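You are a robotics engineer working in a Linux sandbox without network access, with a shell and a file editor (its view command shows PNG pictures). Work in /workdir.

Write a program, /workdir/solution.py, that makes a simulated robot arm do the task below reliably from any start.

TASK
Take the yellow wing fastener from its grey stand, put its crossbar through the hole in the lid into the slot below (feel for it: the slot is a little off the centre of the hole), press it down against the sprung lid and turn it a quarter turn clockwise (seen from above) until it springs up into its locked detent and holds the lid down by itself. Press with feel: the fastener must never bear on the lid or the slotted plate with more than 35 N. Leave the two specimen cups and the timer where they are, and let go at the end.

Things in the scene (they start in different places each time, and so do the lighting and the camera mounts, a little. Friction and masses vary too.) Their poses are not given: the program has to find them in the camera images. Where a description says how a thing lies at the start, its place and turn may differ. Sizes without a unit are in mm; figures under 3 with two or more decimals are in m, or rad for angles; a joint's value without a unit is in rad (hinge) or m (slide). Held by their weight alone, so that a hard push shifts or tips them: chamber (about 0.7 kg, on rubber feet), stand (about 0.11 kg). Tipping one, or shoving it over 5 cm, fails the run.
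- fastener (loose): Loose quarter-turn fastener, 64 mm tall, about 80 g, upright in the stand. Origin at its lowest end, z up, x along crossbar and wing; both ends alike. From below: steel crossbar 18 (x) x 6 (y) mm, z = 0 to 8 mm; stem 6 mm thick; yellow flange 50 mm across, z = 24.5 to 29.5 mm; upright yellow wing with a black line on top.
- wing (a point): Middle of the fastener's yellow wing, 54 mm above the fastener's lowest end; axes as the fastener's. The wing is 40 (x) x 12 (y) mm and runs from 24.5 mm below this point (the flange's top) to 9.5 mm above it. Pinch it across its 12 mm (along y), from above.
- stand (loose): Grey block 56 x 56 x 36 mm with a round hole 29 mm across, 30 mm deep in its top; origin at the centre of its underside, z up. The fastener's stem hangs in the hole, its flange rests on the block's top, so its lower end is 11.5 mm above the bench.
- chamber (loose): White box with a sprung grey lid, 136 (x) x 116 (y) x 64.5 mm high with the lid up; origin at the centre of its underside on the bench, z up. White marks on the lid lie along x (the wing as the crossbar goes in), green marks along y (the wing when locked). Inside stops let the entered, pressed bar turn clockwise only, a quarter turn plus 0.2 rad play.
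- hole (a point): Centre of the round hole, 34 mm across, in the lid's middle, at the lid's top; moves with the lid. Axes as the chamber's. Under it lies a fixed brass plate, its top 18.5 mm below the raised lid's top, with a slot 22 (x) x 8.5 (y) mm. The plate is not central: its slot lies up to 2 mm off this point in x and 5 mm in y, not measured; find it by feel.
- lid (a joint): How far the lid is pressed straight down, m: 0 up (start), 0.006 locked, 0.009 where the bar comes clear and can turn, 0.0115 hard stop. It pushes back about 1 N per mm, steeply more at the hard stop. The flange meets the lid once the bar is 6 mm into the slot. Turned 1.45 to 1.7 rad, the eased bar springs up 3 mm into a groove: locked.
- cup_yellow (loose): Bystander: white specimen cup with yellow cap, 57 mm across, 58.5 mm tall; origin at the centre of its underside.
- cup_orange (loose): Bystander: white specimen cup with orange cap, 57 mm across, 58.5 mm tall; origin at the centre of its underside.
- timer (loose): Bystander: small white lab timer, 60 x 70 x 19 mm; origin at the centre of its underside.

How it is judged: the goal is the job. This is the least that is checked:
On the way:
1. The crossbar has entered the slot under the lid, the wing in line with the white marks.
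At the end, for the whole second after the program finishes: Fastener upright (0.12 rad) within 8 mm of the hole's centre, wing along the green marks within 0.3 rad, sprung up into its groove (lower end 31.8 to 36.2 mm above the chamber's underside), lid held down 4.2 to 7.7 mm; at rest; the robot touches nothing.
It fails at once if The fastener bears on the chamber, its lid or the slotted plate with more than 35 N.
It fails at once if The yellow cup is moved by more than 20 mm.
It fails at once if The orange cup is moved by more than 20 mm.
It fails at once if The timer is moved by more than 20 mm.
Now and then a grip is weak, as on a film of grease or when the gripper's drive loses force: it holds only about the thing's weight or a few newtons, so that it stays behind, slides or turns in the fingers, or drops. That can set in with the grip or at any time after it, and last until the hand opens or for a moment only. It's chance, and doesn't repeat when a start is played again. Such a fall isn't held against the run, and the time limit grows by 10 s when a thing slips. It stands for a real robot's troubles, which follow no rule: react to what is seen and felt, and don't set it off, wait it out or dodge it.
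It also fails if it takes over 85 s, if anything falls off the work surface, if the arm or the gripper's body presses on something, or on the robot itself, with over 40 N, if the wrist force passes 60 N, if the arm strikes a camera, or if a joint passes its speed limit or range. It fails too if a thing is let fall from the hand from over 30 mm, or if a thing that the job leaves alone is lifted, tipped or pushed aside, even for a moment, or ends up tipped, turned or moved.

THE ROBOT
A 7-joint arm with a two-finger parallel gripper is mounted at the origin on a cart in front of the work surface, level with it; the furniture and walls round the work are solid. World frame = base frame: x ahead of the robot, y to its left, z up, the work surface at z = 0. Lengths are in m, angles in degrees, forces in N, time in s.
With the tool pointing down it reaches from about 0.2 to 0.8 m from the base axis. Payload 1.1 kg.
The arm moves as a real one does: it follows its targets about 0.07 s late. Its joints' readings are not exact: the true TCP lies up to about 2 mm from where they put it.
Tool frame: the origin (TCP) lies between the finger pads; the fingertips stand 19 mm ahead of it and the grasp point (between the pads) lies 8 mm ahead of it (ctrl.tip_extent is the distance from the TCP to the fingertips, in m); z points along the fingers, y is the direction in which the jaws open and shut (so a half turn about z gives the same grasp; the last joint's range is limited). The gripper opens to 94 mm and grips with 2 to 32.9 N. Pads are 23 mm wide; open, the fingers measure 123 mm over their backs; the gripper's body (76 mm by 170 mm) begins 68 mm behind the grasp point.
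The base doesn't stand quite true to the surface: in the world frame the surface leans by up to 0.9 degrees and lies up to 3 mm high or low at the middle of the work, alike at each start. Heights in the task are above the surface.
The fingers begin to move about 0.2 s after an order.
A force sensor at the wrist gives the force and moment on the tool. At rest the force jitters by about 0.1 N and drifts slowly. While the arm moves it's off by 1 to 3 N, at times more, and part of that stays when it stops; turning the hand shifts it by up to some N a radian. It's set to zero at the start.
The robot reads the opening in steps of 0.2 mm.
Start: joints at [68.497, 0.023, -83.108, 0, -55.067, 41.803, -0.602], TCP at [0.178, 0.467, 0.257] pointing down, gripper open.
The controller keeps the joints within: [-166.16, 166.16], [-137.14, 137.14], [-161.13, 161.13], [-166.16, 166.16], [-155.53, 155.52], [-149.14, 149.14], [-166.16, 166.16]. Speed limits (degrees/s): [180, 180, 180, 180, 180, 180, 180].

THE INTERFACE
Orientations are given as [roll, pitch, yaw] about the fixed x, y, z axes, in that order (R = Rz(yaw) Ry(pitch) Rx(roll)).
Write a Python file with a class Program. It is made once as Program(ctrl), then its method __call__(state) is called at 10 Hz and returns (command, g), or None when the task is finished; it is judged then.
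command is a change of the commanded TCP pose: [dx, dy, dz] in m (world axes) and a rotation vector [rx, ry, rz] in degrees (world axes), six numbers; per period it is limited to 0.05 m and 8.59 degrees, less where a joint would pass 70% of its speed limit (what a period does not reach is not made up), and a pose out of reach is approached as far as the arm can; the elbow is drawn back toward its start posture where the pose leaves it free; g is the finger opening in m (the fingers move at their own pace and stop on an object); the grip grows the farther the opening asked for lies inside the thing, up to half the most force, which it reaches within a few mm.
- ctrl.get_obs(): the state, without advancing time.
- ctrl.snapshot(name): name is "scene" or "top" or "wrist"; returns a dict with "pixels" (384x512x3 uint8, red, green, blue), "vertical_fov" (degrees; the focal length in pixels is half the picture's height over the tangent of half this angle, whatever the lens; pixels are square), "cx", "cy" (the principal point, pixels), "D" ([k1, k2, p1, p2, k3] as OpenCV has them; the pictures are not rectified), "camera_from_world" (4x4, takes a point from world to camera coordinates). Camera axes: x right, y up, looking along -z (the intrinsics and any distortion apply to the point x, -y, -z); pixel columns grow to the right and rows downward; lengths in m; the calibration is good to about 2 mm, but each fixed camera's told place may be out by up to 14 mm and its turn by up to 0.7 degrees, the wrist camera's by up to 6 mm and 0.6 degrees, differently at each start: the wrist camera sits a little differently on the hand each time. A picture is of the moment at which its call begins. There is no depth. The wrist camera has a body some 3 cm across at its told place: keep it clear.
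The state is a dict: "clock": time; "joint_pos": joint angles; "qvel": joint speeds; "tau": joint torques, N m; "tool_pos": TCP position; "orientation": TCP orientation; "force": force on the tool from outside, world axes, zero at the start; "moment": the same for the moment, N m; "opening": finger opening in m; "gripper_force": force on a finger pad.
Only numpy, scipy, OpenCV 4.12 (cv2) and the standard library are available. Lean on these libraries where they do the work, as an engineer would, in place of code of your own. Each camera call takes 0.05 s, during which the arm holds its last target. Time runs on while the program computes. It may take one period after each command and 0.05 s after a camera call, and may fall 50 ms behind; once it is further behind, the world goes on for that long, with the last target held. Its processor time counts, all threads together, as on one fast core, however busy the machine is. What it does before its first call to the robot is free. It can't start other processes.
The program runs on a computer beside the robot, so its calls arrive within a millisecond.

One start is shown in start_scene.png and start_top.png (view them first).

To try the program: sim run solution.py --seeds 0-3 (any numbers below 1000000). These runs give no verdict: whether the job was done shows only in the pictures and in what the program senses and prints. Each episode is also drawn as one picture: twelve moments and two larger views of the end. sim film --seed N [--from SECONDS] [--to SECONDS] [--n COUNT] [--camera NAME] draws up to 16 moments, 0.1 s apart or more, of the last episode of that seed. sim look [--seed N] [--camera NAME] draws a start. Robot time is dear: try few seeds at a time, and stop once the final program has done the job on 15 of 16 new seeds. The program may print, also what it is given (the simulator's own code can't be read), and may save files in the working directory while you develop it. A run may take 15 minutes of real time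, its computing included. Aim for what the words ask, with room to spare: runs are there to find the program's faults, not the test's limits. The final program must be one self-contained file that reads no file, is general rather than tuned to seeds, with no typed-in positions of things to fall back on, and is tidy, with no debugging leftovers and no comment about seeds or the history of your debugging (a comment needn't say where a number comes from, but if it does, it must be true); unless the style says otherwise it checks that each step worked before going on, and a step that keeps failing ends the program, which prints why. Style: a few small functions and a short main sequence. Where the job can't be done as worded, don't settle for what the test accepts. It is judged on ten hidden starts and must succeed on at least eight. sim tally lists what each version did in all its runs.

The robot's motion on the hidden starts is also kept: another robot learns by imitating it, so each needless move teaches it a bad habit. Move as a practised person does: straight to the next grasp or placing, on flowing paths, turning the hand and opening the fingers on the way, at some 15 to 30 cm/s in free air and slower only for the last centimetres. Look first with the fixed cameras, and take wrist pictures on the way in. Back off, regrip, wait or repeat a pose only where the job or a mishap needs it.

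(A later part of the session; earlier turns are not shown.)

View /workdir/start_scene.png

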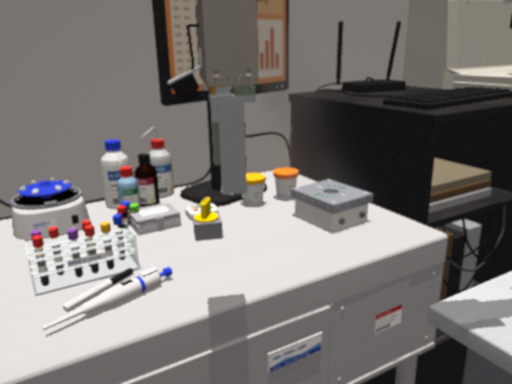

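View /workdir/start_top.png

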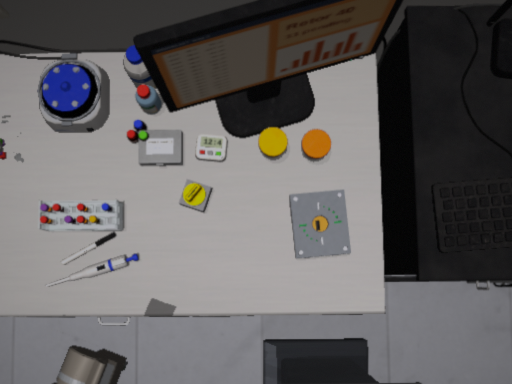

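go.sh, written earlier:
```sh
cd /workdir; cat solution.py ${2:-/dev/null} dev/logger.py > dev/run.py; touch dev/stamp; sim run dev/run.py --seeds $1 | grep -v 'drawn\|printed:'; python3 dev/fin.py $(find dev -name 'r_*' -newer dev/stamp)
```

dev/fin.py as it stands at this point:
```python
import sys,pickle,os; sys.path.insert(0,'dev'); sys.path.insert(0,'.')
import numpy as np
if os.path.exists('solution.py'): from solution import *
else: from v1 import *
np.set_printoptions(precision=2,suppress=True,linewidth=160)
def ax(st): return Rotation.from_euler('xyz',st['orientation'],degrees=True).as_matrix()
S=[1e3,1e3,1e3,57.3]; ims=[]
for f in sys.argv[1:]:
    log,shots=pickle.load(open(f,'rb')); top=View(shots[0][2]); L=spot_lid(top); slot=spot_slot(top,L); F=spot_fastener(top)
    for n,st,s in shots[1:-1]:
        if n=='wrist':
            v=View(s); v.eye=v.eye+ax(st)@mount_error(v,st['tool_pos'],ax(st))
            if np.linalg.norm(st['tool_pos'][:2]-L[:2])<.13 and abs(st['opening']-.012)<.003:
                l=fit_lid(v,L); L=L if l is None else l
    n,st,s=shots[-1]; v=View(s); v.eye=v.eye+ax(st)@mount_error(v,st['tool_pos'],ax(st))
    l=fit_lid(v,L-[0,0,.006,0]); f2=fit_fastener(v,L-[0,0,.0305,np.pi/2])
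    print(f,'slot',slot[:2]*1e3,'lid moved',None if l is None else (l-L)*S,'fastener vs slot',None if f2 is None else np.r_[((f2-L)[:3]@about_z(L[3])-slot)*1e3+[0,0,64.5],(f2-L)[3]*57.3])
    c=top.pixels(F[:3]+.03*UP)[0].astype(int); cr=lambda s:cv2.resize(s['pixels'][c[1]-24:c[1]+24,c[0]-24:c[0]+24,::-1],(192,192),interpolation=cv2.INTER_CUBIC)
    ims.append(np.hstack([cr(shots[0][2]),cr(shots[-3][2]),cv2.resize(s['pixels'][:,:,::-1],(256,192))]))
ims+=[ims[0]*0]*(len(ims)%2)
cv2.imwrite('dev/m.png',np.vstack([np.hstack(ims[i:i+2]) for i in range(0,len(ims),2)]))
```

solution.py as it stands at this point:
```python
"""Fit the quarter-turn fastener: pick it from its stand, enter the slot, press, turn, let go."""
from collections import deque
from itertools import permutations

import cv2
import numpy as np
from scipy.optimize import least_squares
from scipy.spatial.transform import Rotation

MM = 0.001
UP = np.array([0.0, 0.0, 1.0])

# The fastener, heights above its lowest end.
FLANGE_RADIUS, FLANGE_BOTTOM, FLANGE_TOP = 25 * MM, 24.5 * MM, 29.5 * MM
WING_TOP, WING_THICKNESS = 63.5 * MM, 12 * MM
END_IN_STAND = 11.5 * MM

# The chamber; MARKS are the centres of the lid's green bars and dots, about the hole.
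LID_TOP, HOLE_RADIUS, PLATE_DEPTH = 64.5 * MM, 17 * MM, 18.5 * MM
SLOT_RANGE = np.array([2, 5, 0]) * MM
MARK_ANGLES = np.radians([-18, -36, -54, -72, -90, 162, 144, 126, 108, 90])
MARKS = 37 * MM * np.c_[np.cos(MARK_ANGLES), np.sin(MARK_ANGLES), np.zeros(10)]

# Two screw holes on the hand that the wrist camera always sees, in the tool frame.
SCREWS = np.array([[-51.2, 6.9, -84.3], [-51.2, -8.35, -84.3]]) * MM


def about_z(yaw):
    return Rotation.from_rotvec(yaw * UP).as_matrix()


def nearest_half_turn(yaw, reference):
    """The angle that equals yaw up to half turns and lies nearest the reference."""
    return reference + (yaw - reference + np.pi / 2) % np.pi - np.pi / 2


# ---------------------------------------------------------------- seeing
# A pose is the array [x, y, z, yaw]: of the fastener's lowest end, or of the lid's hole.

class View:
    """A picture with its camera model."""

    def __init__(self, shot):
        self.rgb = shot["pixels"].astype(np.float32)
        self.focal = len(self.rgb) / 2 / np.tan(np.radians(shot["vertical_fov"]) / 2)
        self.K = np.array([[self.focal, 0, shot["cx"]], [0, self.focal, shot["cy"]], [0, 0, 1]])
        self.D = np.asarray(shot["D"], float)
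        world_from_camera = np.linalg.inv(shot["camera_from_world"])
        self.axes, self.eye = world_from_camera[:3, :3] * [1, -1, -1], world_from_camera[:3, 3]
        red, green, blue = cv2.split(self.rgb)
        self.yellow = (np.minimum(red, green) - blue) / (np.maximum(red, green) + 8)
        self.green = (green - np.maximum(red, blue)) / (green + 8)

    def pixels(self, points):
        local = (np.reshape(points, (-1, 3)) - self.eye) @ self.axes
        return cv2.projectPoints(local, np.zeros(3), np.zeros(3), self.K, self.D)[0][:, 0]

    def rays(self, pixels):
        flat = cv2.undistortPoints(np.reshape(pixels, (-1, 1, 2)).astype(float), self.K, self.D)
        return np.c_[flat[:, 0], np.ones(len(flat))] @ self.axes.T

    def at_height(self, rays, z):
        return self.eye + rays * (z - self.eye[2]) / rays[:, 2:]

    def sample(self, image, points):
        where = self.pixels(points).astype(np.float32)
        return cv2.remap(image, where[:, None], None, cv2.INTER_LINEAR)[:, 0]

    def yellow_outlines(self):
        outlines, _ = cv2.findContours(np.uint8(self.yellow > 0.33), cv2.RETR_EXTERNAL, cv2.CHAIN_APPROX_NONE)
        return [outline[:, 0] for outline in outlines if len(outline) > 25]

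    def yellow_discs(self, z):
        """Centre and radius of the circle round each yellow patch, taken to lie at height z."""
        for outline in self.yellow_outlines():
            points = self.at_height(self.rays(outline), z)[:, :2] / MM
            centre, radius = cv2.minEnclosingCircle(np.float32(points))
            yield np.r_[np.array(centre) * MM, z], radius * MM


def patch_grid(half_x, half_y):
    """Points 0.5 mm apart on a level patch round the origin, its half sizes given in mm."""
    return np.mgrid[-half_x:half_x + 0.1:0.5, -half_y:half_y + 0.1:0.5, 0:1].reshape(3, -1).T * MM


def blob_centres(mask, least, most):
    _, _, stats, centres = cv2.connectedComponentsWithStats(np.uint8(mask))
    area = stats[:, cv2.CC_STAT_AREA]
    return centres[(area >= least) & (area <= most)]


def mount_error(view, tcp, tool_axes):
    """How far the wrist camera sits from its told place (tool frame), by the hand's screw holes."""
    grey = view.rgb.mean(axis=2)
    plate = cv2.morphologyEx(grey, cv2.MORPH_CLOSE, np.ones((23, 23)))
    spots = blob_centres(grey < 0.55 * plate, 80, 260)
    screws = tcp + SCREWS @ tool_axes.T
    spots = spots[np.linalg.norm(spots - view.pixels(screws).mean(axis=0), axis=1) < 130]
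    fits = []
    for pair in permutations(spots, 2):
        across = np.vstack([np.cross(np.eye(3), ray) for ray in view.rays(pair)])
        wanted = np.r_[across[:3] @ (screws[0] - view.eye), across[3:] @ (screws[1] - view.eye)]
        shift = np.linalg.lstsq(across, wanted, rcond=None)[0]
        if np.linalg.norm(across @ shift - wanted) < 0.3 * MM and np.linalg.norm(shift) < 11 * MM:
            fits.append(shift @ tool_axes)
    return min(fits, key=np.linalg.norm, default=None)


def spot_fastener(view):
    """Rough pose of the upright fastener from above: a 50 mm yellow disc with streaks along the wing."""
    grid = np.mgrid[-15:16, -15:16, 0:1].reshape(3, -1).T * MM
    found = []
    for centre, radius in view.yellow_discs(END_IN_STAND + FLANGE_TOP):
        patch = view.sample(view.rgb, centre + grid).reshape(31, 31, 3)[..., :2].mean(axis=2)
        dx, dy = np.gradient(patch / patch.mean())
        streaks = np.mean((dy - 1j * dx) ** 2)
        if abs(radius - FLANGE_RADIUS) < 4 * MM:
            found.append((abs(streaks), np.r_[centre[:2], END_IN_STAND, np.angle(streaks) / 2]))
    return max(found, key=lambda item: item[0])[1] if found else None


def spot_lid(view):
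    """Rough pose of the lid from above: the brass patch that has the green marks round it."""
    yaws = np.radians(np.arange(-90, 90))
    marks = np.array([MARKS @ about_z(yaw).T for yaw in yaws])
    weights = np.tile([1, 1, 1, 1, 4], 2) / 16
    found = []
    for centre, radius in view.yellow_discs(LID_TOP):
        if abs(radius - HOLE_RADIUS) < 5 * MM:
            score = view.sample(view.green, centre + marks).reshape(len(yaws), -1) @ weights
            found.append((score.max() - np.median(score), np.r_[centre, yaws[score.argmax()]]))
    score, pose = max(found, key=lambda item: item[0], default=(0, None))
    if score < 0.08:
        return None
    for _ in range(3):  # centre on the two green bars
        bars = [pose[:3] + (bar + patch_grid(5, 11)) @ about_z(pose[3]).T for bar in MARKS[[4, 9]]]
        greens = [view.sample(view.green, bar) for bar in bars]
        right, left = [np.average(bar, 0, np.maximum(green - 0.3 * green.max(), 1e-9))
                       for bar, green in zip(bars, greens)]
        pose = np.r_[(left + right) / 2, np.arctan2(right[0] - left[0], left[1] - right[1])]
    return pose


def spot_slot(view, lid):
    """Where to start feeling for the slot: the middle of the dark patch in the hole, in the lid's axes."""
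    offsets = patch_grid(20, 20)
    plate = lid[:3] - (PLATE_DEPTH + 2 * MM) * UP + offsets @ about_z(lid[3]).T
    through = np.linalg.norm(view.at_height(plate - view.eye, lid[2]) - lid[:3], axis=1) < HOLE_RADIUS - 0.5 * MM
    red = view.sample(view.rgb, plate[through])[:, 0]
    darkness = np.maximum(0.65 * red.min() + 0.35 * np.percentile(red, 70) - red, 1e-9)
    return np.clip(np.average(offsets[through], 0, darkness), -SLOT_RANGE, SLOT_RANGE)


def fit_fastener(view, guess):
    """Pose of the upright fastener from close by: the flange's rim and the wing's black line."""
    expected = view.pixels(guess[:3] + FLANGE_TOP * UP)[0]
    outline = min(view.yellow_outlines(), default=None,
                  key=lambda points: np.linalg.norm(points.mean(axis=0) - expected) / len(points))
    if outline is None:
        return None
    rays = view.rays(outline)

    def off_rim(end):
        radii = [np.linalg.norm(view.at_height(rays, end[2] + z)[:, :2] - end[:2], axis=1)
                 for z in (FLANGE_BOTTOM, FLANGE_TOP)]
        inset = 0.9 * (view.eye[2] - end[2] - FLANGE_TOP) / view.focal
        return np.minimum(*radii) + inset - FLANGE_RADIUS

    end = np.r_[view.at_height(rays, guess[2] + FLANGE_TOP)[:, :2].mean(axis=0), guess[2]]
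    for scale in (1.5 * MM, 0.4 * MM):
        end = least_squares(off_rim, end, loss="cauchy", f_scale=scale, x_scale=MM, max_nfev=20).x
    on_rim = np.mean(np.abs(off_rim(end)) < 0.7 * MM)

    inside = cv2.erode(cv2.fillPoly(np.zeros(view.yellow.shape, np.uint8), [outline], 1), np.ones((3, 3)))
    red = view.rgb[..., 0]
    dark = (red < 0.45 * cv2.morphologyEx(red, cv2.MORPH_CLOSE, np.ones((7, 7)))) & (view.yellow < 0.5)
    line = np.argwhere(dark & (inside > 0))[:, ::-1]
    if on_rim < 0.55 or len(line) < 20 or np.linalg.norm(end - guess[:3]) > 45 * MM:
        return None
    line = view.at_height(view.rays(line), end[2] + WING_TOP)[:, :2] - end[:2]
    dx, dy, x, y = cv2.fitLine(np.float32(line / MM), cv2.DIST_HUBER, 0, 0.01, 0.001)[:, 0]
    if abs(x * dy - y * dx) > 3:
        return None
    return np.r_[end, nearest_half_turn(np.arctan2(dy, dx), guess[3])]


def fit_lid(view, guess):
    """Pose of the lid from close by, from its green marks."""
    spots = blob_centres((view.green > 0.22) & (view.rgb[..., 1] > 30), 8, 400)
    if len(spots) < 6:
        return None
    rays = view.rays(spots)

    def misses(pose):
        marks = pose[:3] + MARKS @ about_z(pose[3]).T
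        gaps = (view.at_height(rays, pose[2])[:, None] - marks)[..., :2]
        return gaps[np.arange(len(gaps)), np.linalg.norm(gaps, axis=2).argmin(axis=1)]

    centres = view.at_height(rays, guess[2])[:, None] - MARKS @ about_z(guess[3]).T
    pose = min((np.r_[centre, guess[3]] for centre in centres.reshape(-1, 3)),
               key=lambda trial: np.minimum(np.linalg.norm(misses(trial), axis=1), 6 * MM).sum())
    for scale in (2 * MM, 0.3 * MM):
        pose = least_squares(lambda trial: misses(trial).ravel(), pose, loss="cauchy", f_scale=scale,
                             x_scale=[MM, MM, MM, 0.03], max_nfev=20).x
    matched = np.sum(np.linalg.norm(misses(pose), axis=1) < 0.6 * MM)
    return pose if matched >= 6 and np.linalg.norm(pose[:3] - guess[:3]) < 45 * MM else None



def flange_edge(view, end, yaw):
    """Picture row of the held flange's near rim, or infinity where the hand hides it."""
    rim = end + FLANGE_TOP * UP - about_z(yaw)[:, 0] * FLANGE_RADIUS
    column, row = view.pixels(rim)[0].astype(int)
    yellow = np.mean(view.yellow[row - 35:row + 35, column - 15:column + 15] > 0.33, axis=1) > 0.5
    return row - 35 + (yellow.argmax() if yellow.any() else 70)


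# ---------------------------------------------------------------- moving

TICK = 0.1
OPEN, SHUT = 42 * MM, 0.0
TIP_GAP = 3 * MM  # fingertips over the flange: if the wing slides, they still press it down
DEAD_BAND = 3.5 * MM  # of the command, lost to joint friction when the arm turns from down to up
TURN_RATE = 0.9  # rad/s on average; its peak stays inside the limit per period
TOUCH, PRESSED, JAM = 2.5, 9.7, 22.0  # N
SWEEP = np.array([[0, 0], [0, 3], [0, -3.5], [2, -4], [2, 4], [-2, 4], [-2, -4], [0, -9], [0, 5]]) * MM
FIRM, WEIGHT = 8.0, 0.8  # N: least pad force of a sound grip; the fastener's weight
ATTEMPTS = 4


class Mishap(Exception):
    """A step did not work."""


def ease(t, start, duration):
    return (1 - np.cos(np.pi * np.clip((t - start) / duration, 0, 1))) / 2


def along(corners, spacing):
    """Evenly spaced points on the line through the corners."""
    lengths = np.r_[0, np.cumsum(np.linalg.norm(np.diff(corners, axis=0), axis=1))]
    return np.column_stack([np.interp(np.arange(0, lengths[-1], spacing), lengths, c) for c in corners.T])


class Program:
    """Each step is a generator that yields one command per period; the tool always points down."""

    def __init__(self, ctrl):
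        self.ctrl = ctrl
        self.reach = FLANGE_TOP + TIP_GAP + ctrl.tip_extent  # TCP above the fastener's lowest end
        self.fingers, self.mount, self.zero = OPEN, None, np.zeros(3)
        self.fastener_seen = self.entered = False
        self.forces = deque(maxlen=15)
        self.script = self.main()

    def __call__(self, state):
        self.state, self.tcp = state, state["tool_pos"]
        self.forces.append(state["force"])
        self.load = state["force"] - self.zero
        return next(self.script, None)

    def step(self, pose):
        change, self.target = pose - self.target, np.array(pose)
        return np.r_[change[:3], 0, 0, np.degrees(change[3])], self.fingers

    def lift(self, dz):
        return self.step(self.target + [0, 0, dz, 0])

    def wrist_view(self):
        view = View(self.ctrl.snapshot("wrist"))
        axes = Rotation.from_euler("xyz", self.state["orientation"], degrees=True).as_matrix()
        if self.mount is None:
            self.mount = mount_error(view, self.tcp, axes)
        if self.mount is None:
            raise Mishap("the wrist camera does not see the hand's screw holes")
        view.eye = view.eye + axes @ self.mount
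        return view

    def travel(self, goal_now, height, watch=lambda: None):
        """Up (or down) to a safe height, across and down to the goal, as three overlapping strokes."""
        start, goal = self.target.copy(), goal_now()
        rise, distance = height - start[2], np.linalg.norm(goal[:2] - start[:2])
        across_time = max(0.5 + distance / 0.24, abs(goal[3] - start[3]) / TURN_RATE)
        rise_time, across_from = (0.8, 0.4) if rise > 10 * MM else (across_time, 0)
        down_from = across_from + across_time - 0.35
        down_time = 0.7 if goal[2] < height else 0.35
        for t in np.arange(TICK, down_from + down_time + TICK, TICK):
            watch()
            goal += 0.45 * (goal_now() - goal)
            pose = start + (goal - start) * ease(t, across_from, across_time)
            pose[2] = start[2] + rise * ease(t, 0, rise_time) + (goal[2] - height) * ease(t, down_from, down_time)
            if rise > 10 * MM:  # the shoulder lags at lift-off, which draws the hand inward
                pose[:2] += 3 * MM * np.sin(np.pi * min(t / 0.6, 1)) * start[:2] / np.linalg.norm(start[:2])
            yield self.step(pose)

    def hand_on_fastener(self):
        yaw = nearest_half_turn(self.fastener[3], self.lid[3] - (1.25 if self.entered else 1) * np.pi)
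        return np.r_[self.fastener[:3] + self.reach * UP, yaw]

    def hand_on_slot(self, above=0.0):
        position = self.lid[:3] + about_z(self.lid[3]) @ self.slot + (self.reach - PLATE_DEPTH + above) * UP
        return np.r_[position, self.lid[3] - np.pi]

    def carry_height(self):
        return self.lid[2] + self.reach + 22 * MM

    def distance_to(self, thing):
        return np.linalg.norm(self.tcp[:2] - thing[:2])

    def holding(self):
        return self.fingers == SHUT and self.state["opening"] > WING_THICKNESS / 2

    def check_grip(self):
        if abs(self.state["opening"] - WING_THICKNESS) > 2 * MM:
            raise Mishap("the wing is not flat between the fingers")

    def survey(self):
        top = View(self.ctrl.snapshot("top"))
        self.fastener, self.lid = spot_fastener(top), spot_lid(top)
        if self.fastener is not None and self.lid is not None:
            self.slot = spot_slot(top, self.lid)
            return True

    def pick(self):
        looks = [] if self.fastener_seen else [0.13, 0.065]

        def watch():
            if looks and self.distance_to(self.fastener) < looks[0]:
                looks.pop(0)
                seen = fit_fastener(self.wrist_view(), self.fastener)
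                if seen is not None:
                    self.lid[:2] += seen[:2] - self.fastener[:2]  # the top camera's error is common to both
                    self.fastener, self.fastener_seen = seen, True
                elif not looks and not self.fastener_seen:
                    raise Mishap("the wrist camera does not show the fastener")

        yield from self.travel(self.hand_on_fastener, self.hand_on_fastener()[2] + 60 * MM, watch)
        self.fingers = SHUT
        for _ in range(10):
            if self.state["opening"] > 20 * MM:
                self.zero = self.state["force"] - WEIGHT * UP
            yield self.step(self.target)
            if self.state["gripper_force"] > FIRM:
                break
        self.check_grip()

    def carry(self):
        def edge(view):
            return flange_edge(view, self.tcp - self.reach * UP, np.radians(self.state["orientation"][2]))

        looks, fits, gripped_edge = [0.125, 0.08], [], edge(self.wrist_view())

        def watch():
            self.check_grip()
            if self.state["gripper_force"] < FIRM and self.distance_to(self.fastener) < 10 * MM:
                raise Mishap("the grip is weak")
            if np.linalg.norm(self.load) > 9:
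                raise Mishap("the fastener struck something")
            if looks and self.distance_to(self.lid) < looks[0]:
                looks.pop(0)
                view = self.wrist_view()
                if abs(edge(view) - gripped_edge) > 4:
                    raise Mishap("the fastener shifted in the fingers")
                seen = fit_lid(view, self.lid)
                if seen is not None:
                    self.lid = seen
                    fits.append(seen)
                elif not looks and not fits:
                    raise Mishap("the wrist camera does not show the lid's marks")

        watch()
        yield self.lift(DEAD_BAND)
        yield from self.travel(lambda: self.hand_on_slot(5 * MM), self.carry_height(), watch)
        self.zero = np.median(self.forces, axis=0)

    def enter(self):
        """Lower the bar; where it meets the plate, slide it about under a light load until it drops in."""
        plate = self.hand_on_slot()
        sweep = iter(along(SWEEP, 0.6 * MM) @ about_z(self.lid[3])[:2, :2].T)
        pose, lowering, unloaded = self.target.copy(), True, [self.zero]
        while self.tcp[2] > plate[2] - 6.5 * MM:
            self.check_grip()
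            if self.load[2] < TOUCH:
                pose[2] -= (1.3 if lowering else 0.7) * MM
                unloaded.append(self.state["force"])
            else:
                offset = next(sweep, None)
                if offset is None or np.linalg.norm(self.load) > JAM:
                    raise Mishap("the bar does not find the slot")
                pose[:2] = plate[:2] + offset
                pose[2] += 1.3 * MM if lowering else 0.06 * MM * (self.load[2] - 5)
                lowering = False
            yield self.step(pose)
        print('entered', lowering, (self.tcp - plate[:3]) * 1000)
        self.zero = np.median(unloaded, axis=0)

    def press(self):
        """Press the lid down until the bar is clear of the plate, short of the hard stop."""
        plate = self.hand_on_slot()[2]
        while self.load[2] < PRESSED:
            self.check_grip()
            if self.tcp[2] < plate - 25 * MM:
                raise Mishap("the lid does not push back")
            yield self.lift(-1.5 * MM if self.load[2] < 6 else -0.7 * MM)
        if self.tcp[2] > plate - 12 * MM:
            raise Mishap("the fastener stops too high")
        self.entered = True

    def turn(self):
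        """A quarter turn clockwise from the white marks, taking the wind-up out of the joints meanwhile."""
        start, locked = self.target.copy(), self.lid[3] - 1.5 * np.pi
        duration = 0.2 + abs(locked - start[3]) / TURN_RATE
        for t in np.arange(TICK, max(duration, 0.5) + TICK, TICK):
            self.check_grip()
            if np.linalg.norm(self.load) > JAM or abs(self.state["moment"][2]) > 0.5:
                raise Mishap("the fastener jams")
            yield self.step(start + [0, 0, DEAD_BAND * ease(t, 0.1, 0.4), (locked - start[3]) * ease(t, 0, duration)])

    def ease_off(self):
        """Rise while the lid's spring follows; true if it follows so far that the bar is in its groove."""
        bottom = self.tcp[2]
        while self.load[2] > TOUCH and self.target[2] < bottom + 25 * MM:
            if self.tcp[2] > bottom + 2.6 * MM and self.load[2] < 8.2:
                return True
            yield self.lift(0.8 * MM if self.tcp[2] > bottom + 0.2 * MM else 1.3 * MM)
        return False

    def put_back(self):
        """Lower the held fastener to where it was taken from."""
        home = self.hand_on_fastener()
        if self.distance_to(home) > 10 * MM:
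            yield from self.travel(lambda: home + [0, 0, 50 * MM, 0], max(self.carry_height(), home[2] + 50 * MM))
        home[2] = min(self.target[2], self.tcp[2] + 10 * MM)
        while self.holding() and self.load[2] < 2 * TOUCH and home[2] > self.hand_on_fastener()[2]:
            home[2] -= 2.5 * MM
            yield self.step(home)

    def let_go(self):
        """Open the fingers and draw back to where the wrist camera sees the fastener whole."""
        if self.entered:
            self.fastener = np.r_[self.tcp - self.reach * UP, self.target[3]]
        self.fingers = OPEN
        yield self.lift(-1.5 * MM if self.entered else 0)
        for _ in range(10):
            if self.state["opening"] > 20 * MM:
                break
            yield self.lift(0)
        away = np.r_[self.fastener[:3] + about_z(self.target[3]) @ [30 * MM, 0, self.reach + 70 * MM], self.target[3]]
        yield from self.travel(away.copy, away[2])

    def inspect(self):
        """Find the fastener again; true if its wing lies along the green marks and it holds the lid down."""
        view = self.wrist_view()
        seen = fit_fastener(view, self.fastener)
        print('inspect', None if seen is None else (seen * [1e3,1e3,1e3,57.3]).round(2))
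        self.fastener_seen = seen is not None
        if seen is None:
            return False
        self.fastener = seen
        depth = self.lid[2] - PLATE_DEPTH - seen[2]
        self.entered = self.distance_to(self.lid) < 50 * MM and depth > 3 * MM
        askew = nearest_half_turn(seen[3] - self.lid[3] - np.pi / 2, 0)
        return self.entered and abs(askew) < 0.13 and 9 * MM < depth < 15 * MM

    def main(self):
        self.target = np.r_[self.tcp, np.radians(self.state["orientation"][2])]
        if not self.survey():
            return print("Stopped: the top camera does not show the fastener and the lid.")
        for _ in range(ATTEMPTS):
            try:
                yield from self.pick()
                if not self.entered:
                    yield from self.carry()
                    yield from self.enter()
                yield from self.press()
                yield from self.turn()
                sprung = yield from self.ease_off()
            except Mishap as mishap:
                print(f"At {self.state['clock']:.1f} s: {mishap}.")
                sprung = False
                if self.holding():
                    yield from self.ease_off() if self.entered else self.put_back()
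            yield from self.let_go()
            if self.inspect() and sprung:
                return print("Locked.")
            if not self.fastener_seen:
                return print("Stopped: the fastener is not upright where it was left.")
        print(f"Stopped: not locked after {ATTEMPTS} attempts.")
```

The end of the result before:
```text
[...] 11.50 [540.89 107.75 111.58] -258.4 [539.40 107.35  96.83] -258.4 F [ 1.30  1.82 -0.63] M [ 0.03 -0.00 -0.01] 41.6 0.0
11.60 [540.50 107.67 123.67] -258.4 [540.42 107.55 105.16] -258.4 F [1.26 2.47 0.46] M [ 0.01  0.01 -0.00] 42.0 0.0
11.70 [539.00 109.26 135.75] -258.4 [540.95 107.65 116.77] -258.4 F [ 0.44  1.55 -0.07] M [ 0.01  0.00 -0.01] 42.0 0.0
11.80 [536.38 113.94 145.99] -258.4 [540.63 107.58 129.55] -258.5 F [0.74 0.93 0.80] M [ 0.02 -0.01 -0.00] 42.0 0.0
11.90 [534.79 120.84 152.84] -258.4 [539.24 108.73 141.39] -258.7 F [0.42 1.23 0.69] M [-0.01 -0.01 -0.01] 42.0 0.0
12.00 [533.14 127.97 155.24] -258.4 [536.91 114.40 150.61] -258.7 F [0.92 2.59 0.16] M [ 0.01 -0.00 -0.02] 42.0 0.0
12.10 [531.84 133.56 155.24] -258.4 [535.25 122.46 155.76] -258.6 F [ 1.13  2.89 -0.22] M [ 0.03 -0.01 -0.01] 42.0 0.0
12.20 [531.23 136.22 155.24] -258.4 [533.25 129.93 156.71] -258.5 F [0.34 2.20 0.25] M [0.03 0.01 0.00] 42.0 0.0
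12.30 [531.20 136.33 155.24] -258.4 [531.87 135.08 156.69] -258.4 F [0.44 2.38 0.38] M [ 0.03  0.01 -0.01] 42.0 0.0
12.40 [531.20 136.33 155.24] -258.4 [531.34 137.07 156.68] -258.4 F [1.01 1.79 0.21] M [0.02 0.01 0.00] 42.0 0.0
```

```bash
cd /workdir; python3 - <<'E'
s=open('solution.py').read()
a=s.index("def fit_fastener"); b=s.index("def flange_edge")
s=s[:a]+'''def fit_flange(view, guess):
    """The guess of the upright fastener's pose, with its place corrected by the flange's rim."""
    expected = view.pixels(guess[:3] + FLANGE_TOP * UP)[0]
    outline = min(view.yellow_outlines(), default=None,
                  key=lambda points: np.linalg.norm(points.mean(axis=0) - expected) / len(points))
    if outline is None:
        return None
    rays = view.rays(outline)

    def off_rim(end):
        radii = [np.linalg.norm(view.at_height(rays, end[2] + z)[:, :2] - end[:2], axis=1)
                 for z in (FLANGE_BOTTOM, FLANGE_TOP)]
        inset = 0.9 * (view.eye[2] - end[2] - FLANGE_TOP) / view.focal  # the outline runs inside the edge
        return np.minimum(*radii) + inset - FLANGE_RADIUS

    end = np.r_[view.at_height(rays, guess[2] + FLANGE_TOP)[:, :2].mean(axis=0), guess[2]]
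    for scale in (1.5 * MM, 0.4 * MM):
        end = least_squares(off_rim, end, loss="cauchy", f_scale=scale, x_scale=MM, max_nfev=20).x
    round_enough = np.mean(np.abs(off_rim(end)) < 0.7 * MM) > 0.55
    near = np.all(np.abs(end - guess[:3]) < np.array([45, 45, 20]) * MM)
    return np.r_[end, guess[3]] if round_enough and near else None


def fit_fastener(view, guess):
    """Pose of the upright fastener in a sharp picture: the flange's rim and the wing's black line."""
    pose = fit_flange(view, guess)
    if pose is None:
        return None
    red, yellow = (cv2.morphologyEx(image, cv2.MORPH_CLOSE, np.ones((7, 7))) for image in (view.rgb[..., 0], view.yellow))
    black = np.argwhere((view.rgb[..., 0] < 0.55 * red) & (view.yellow < 0.55) & (yellow > 0.5))[:, ::-1]
    if len(black) == 0:
        return None
    line = view.at_height(view.rays(black), pose[2] + WING_TOP)[:, :2] - pose[:2]
    line = line[np.linalg.norm(line, axis=1) < 19 * MM]
    if len(line) < 20:
        return None
    dx, dy, x, y = cv2.fitLine(np.float32(line / MM), cv2.DIST_L1, 0, 0.01, 0.001)[:, 0]
    return np.r_[pose[:3], np.arctan2(dy, dx)] if abs(x * dy - y * dx) < 3 else None


def fit_lid(view, guess, free):
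    """Pose of the lid from its green marks; only the first `free` numbers of the guess are changed."""
    spots = blob_centres((view.green > 0.22) & (view.rgb[..., 1] > 30), 8, 400)
    if len(spots) <= free:
        return None
    rays = view.rays(spots)

    def misses(trial):
        pose = np.r_[trial, guess[free:]]
        marks = pose[:3] + MARKS @ about_z(pose[3]).T
        gaps = (view.at_height(rays, pose[2])[:, None] - marks)[..., :2]
        return gaps[np.arange(len(gaps)), np.linalg.norm(gaps, axis=2).argmin(axis=1)]

    centres = view.at_height(rays, guess[2])[:, None] - MARKS @ about_z(guess[3]).T
    best = min((np.r_[centre, guess[3]][:free] for centre in centres.reshape(-1, 3)),
               key=lambda trial: np.minimum(np.linalg.norm(misses(trial), axis=1), 4 * MM).sum())
    for scale in (2 * MM, 0.3 * MM):
        best = least_squares(lambda trial: misses(trial).ravel(), best, loss="cauchy", f_scale=scale,
                             x_scale=[MM, MM, MM, 0.03][:free], max_nfev=20).x
    matched = np.sum(np.linalg.norm(misses(best), axis=1) < 0.7 * MM)
    return np.r_[best, guess[free:]] if matched > free and np.linalg.norm(best[:2] - guess[:2]) < 20 * MM else None


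'''+s[b:]
s=s[:s.index("# ---------------------------------------------------------------- moving")]+'''# ---------------------------------------------------------------- moving

TICK = 0.1
RISE = np.array([0.0, 0.0, 1.0, 0.0])
OPEN, SHUT = 42 * MM, 0.0
TIP_GAP = 3 * MM  # fingertips over the flange: if the wing slides, they still press it down
DEAD_BAND = 3.5 * MM  # joint friction: how far the command leads before the arm follows
TURN_RATE = 0.9  # rad/s on average, so that the peak stays inside the limit per period
TOUCH, PRESSED, JAM = 2.5, 9.7, 22.0  # N along the fastener; PRESSED takes the lid to about 10.3 mm
FIRM, WEIGHT = 8.0, 0.8  # N: the least pad force of a sound grip; the fastener's weight
SWEEP = np.array([[0, 2.5], [0, -2.5], [2.5, -3], [2.5, 3], [-2.5, 3], [-2.5, -3], [0, -9], [0, 5]]) * MM
ATTEMPTS = 6


class Mishap(Exception):
    """A step did not work."""


def ease(t, start, duration):
    return (1 - np.cos(np.pi * np.clip((t - start) / duration, 0, 1))) / 2


def unit(vector):
    return vector / max(np.linalg.norm(vector), 1e-9)


def backward(hand, distance):
    """The shift that draws the hand back along the wing, bringing the wrist camera over its target."""
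    return distance * np.array([np.cos(hand[3]), np.sin(hand[3]), 0, 0])


class Program:
    """Each step is a generator that yields one command per period; the tool always points down."""

    def __init__(self, ctrl):
        self.ctrl = ctrl
        self.reach = FLANGE_TOP + TIP_GAP + ctrl.tip_extent  # TCP above the fastener's lowest end
        self.fingers, self.mount, self.zero = OPEN, None, np.zeros(3)
        self.seen_close = self.entered = False
        self.forces = deque(maxlen=15)
        self.script = self.main()

    def __call__(self, state):
        self.state, self.tcp = state, state["tool_pos"]
        self.forces.append(state["force"])
        return next(self.script, None)

    @property
    def load(self):
        return self.state["force"] - self.zero

    def distance_to(self, pose):
        return np.linalg.norm(self.tcp[:2] - pose[:2])

    def holding(self):
        return self.fingers == SHUT and self.state["opening"] > WING_THICKNESS / 2

    def check_grip(self):
        if abs(self.state["opening"] - WING_THICKNESS) > 2 * MM:
            raise Mishap("the wing is not flat between the fingers")

    def wrist_view(self):
        view = View(self.ctrl.snapshot("wrist"))
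        axes = Rotation.from_euler("xyz", self.state["orientation"], degrees=True).as_matrix()
        if self.mount is None:
            self.mount = mount_error(view, self.tcp, axes)
        if self.mount is not None:
            view.eye = view.eye + axes @ self.mount
        return view

    def hand_on_fastener(self):
        yaw = nearest_half_turn(self.fastener[3], self.lid[3] - (1.25 if self.entered else 1) * np.pi)
        return np.r_[self.fastener[:3] + self.reach * UP, yaw]

    def hand_on_slot(self):
        position = self.lid[:3] + about_z(self.lid[3]) @ self.slot + (self.reach - PLATE_DEPTH) * UP
        return np.r_[position, self.lid[3] - np.pi]

    def carry_height(self):
        return self.lid[2] + self.reach + 22 * MM

    def step(self, pose):
        change, self.target = pose - self.target, np.array(pose)
        return np.r_[change[:3], 0, 0, np.degrees(change[3])], self.fingers

    def lift(self, dz):
        return self.step(self.target + dz * RISE)

    def travel(self, goal, height, looks=(), guard=lambda: None):
        """To a safe height, across and down to the goal, as overlapping strokes.

        Each look is (seconds after the end of the stroke across, function that gives a better goal).
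        """
        start, looks = self.target.copy(), list(looks)
        rise, across, drop = height - start[2], (goal - start) * (1 - RISE), height - goal[2]
        crossing = max(0.5 + np.linalg.norm(across[:2]) / 0.24, abs(across[3]) / TURN_RATE)
        if rise > 10 * MM:
            outward = 3 * MM * unit(start * [1, 1, 0, 0])  # the shoulder lags at lift-off and draws the hand in
            over, strokes = 0.4 + crossing, [(rise * RISE, 0, 0.8), (outward, 0, 0.3), (-outward, 0.3, 0.3)]
        else:
            over, strokes = crossing, [(rise * RISE, 0, crossing)]
        strokes += [(across, over - crossing, crossing), (-drop * RISE, over - 0.3, 0.3 + drop / 0.085)]
        t = 0.0
        while t < max(begin + duration for _, begin, duration in strokes) - TICK / 3:
            guard()
            if looks and t >= over + looks[0][0]:
                better = looks.pop(0)[1]()
                strokes.append((better - goal, t, 0.45))
                goal = better
            t += TICK
            yield self.step(start + sum(shift * ease(t, begin, duration) for shift, begin, duration in strokes))

    def open_fingers(self):
        self.fingers = OPEN
        for _ in range(10):
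            if self.state["opening"] > 20 * MM:
                break
            yield self.lift(0)

    def approach(self):
        """Bring the open fingers round the wing. Motion blurs the first look, so a second follows close by."""
        def far_look():
            seen = fit_flange(self.wrist_view(), self.fastener)
            if seen is None:
                raise Mishap("the wrist camera does not show the fastener")
            self.fastener = seen
            return self.hand_on_fastener() + short

        def close_look():
            if not self.find_fastener():
                raise Mishap("the wrist camera does not show the wing")
            return self.hand_on_fastener()

        goal = self.hand_on_fastener()
        short = backward(goal, 20 * MM)
        if self.seen_close:
            yield from self.travel(goal, min(self.target[2], goal[2] + 60 * MM))
        else:
            yield from self.travel(goal + short, goal[2] + 65 * MM, [(-0.55, far_look), (0.05, close_look)])

    def find_fastener(self):
        seen = fit_fastener(self.wrist_view(), self.fastener)
        print('fastener', self.state['clock'], None if seen is None else (seen * [1e3,1e3,1e3,57.3]).round(2))
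        if seen is None:
            return False
        if not self.seen_close:
            self.lid[:2] += seen[:2] - self.from_top[:2]  # the top camera's error is common to both
        self.fastener, self.seen_close = seen, True
        return True

    def grip(self):
        self.fingers = SHUT
        for _ in range(10):
            if self.state["opening"] > 20 * MM:
                self.zero = self.state["force"] - WEIGHT * UP
            yield self.lift(0)
            if self.state["gripper_force"] > FIRM:
                break
        self.check_grip()

    def carry(self):
        """Take the bar to just above the slot. Stopping short until the last look spares the arm a reversal."""
        def edge(view):
            return flange_edge(view, self.tcp - self.reach * UP, self.target[3])

        def look(view, free):
            seen = fit_lid(view, self.lid, free)
            print('lid', self.state['clock'], None if seen is None else (seen * [1e3,1e3,1e3,57.3]).round(2))
            self.lid = self.lid if seen is None else seen
            return self.hand_on_slot() + hover

        def far_look():
            view = self.wrist_view()
            if abs(edge(view) - gripped_edge) > 4:
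                raise Mishap("the fastener shifted in the fingers")
            return look(view, 4) + short

        def guard():
            self.check_grip()
            if self.state["gripper_force"] < FIRM and self.distance_to(self.fastener) < 10 * MM:
                raise Mishap("the grip is weak")
            if np.linalg.norm(self.load) > 9:
                raise Mishap("the fastener struck something")

        gripped_edge = edge(self.wrist_view())
        hover, short = 5 * MM * RISE, 3 * MM * unit((self.target - self.lid) * [1, 1, 0, 0])
        yield self.lift(DEAD_BAND)
        yield from self.travel(self.hand_on_slot() + hover + short, self.carry_height(),
                               [(-0.55, far_look), (0.05, lambda: look(self.wrist_view(), 2))], guard)
        self.zero = np.median(self.forces, axis=0)

    def enter(self):
        """Lower the bar; where it meets the plate, slide it about under a light load until it drops in."""
        plate = self.hand_on_slot()
        corners = list(plate[:2] + SWEEP @ about_z(self.lid[3])[:2, :2].T)
        pose, last, lowering, unloaded = self.target.copy(), self.tcp, True, [self.zero]
        deadline = self.state["clock"] + 18
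        while self.tcp[2] > plate[2] - 6.5 * MM:
            self.check_grip()
            if not corners or self.state["clock"] > deadline or np.linalg.norm(self.load) > JAM:
                raise Mishap("the bar does not find the slot")
            sideways = self.load[:2]
            if self.load[2] < TOUCH:
                pose[2] -= (1.3 if lowering else 0.8) * MM
                if np.linalg.norm(sideways) > TOUCH:  # yield to the slot's wall
                    pose[:2] += 0.6 * MM * unit(sideways)
                unloaded.append(self.state["force"])
            else:
                ahead = corners[0] - self.tcp[:2]
                if np.linalg.norm(ahead) < 1 * MM or sideways @ unit(ahead) < -4.5:
                    corners.pop(0)
                stuck = np.linalg.norm(self.tcp[:2] - last[:2]) < 0.15 * MM
                pose[:2] += (0.9 if stuck else 0.5) * MM * unit(ahead)
                pose[2] += 1.3 * MM if lowering else 0.4 * MM * (self.load[2] > 10)
                lowering = False
            last = self.tcp
            yield self.step(pose)
        print('entered', self.state['clock'], lowering, ((self.tcp - plate[:3]) @ about_z(self.lid[3]) * 1000).round(2), self.load.round(1))
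        self.zero = np.median(unloaded, axis=0)

    def press(self, force):
        """Press the lid down until the bar is clear of the plate."""
        plate = self.hand_on_slot()[2]
        while self.load[2] < force:
            self.check_grip()
            if self.tcp[2] < plate - 25 * MM:
                raise Mishap("the lid does not push back")
            yield self.lift(-1.5 * MM if self.load[2] < 6 else -0.7 * MM)
        if self.tcp[2] > plate - 12 * MM:
            raise Mishap("the fastener stops too high")
        self.entered = True

    def turn(self):
        """Turn clockwise to the green marks, taking the wind-up out of the joints meanwhile."""
        start, angle = self.target.copy(), self.lid[3] - 1.5 * np.pi - self.target[3]
        duration = max(0.2 + abs(angle) / TURN_RATE, 0.5)
        for t in np.arange(TICK, duration + TICK, TICK):
            self.check_grip()
            if np.linalg.norm(self.load) > JAM or abs(self.state["moment"][2]) > 0.3:
                raise Mishap("the fastener jams")
            yield self.step(start + [0, 0, DEAD_BAND * ease(t, 0.1, 0.4), angle * ease(t, 0, duration)])

    def ease_off(self):
        """Rise while the lid's spring follows; true if it follows so far that the bar is in its groove."""
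        bottom, sprung = self.tcp[2], False
        while not sprung and self.load[2] > TOUCH and self.target[2] < bottom + 25 * MM:
            yield self.lift(0.8 * MM if self.tcp[2] > bottom + 0.2 * MM else 1.3 * MM)
            sprung = self.tcp[2] > bottom + 2.4 * MM and TOUCH < self.load[2] < 8.2
        self.fastener = np.r_[self.tcp - self.reach * UP, self.target[3]]
        self.fingers = OPEN
        yield self.lift(-DEAD_BAND)  # halts the rise
        return sprung

    def put_back(self):
        """Lower the held fastener to where it was taken from, and open the fingers round it."""
        home = self.hand_on_fastener()
        if self.distance_to(home) > 10 * MM:
            yield from self.travel(home + 50 * MM * RISE, max(self.carry_height(), home[2] + 50 * MM))
        pose = np.r_[home[:2], min(self.target[2], self.tcp[2] + 10 * MM), home[3]]
        while self.holding() and self.load[2] < 2 * TOUCH and pose[2] > home[2] - DEAD_BAND:
            pose[2] -= 2.5 * MM if pose[2] > home[2] + 12 * MM else 1.5 * MM
            yield self.step(pose)
        still_held = self.holding()
        yield from self.open_fingers()
        return still_held

    def draw_back(self):
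        """Let go and rise to where the wrist camera sees the fastener whole."""
        yield from self.open_fingers()
        away = np.r_[self.fastener[:3] + (self.reach + 70 * MM) * UP, self.target[3]] + backward(self.target, 25 * MM)
        yield from self.travel(away, away[2])
        yield self.lift(0)

    def looks_locked(self):
        """Whether the fastener, as last seen, is deep in the slot with its wing along the green marks."""
        depth = self.lid[2] - PLATE_DEPTH - self.fastener[2]
        self.entered = self.distance_to(self.lid) < 50 * MM and depth > 3 * MM
        askew = nearest_half_turn(self.fastener[3] - self.lid[3] - np.pi / 2, 0)
        return self.entered and 9 * MM < depth < 16 * MM and abs(askew) < 0.13

    def main(self):
        self.target = np.r_[self.tcp, np.radians(self.state["orientation"][2])]
        top = View(self.ctrl.snapshot("top"))
        self.fastener, self.lid = spot_fastener(top), spot_lid(top)
        if self.fastener is None or self.lid is None:
            print("Stopped: the top camera does not show the fastener and the lid.")
            return
        self.from_top, self.slot = self.fastener, spot_slot(top, self.lid)

        for _ in range(ATTEMPTS):
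            try:
                yield from self.approach()
                yield from self.grip()
                resumed = self.entered
                if not resumed:
                    yield from self.carry()
                    yield from self.enter()
                yield from self.press(PRESSED + 1.5 * resumed)
                yield from self.turn()
                sprung = yield from self.ease_off()
            except Mishap as mishap:
                print(f"At {self.state['clock']:.1f} s: {mishap}.")
                sprung = False
                if self.holding() and self.entered:
                    yield from self.ease_off()
                elif self.holding() and (yield from self.put_back()):
                    continue
            yield from self.draw_back()
            if not self.find_fastener():
                print("Stopped: the fastener is not upright where it was left.")
                return
            if self.looks_locked() and sprung:
                print("Locked.")
                return
        print(f"Stopped: not locked after {ATTEMPTS} attempts.")
'''
open('solution.py','w').write(s)
E
sed -i 's/l=fit_lid(v,L);/l=fit_lid(v,L,4 if np.linalg.norm(st["tool_pos"][:2]-L[:2])>.04 else 2);/; s/fit_lid(v,L-\[0,0,.006,0\])/fit_lid(v,L-[0,0,.006,0],4)/; s/^    for n,st,s in shots\[1:-1\]:/    first=True\n&/; s/^            if np.linalg.norm(st\[.tool_pos.\]\[:2\]-L\[:2\])<.13/            if first and (q:=fit_flange(v,F)) is not None: L[:2]+=q[:2]-F[:2]; first=False\n&/' dev/fin.py
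bash dev/go.sh 5,8,9,11
```

```text
seed 5: ran (12.7 s)
  peaks (forces smoothed over 0.04 s; joint_speed as a share of its limit): {'wrist_N': 10.31, 'joint_speed': 0.41}
    fastener 1.5 [373.65 389.11   9.56  44.15]
    lid 4.0 [400.85 183.47  65.47  -8.75]
    lid 4.65 [401.36 183.05  65.47  -8.75]
    entered 6.3 True [ 0.16  0.39 -7.45] [-1.  -0.9  1.9]
    fastener 11.2 [399.83 188.14  33.23  80.66]
    Locked.
    /workdir/dev/r_54916.pkl
seed 8: ran (13.8 s)
  peaks (forces smoothed over 0.04 s; joint_speed as a share of its limit): {'wrist_N': 9.18, 'joint_speed': 0.41}
    fastener 2.3 [548.14 321.29   7.27 -15.28]
    lid 4.9 [537.22 103.18  64.46  11.57]
    lid 5.55 [537.96 103.98  64.46  11.57]
    entered 7.2 True [ 0.25  0.26 -7.71] [-0.4  0.1  0.2]
    fastener 12.3 [537.27 108.56  31.58 -77.87]
    Locked.
    /workdir/dev/r_76619.pkl
seed 9: ran (14.0 s)
  peaks (forces smoothed over 0.04 s; joint_speed as a share of its limit): {'wrist_N': 11.43, 'joint_speed': 0.41}
    fastener 2.0 [497.16 425.26   5.87   9.7 ]
    lid 5.0 [491.55  98.3   64.04  11.17]
    lid 5.65 [491.76  99.21  64.04  11.17]
    entered 7.3 True [ 0.27  0.34 -7.72] [-0.2 -0.2 -0.2]
    fastener 12.5 [487.32 103.79  31.16 -78.98]
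    Locked.
    /workdir/dev/r_98326.pkl
seed 11: ran (14.0 s)
  peaks (forces smoothed over 0.04 s; joint_speed as a share of its limit): {'wrist_N': 10.14, 'joint_speed': 0.41}
    fastener 2.3 [553.41 277.97   8.33  -5.54]
    lid 5.0 [558.12  34.49  64.58 -19.16]
    lid 5.65 [558.94  36.58  64.58 -19.16]
    entered 7.3 True [-0.05  0.69 -7.58] [-0.5 -0.2  1.1]
    fastener 12.5 [557.71  42.97  31.66  70.29]
    Locked.
    /workdir/dev/r_15486.pkl
4 run
dev/r_15486.pkl slot [-1.4   4.56] lid moved [-2.09  2.33 -6.98  0.15] fastener vs slot [-1.85  1.07 31.58 89.39]
dev/r_98326.pkl slot [1.87 4.48] lid moved [-2.13 -1.06 -5.93 -0.03] fastener vs slot [ -5.3    0.91  31.58 -90.16]
dev/r_54916.pkl slot [-2.    3.53] lid moved [-1.1   0.15 -6.72 -0.12] fastener vs slot [-0.21  1.29 32.25 90.71]
dev/r_76619.pkl slot [1.49 3.91] lid moved [-1.7   0.29 -6.17 -0.33] fastener vs slot [ -1.29   0.52  32.09 -89.37]
```

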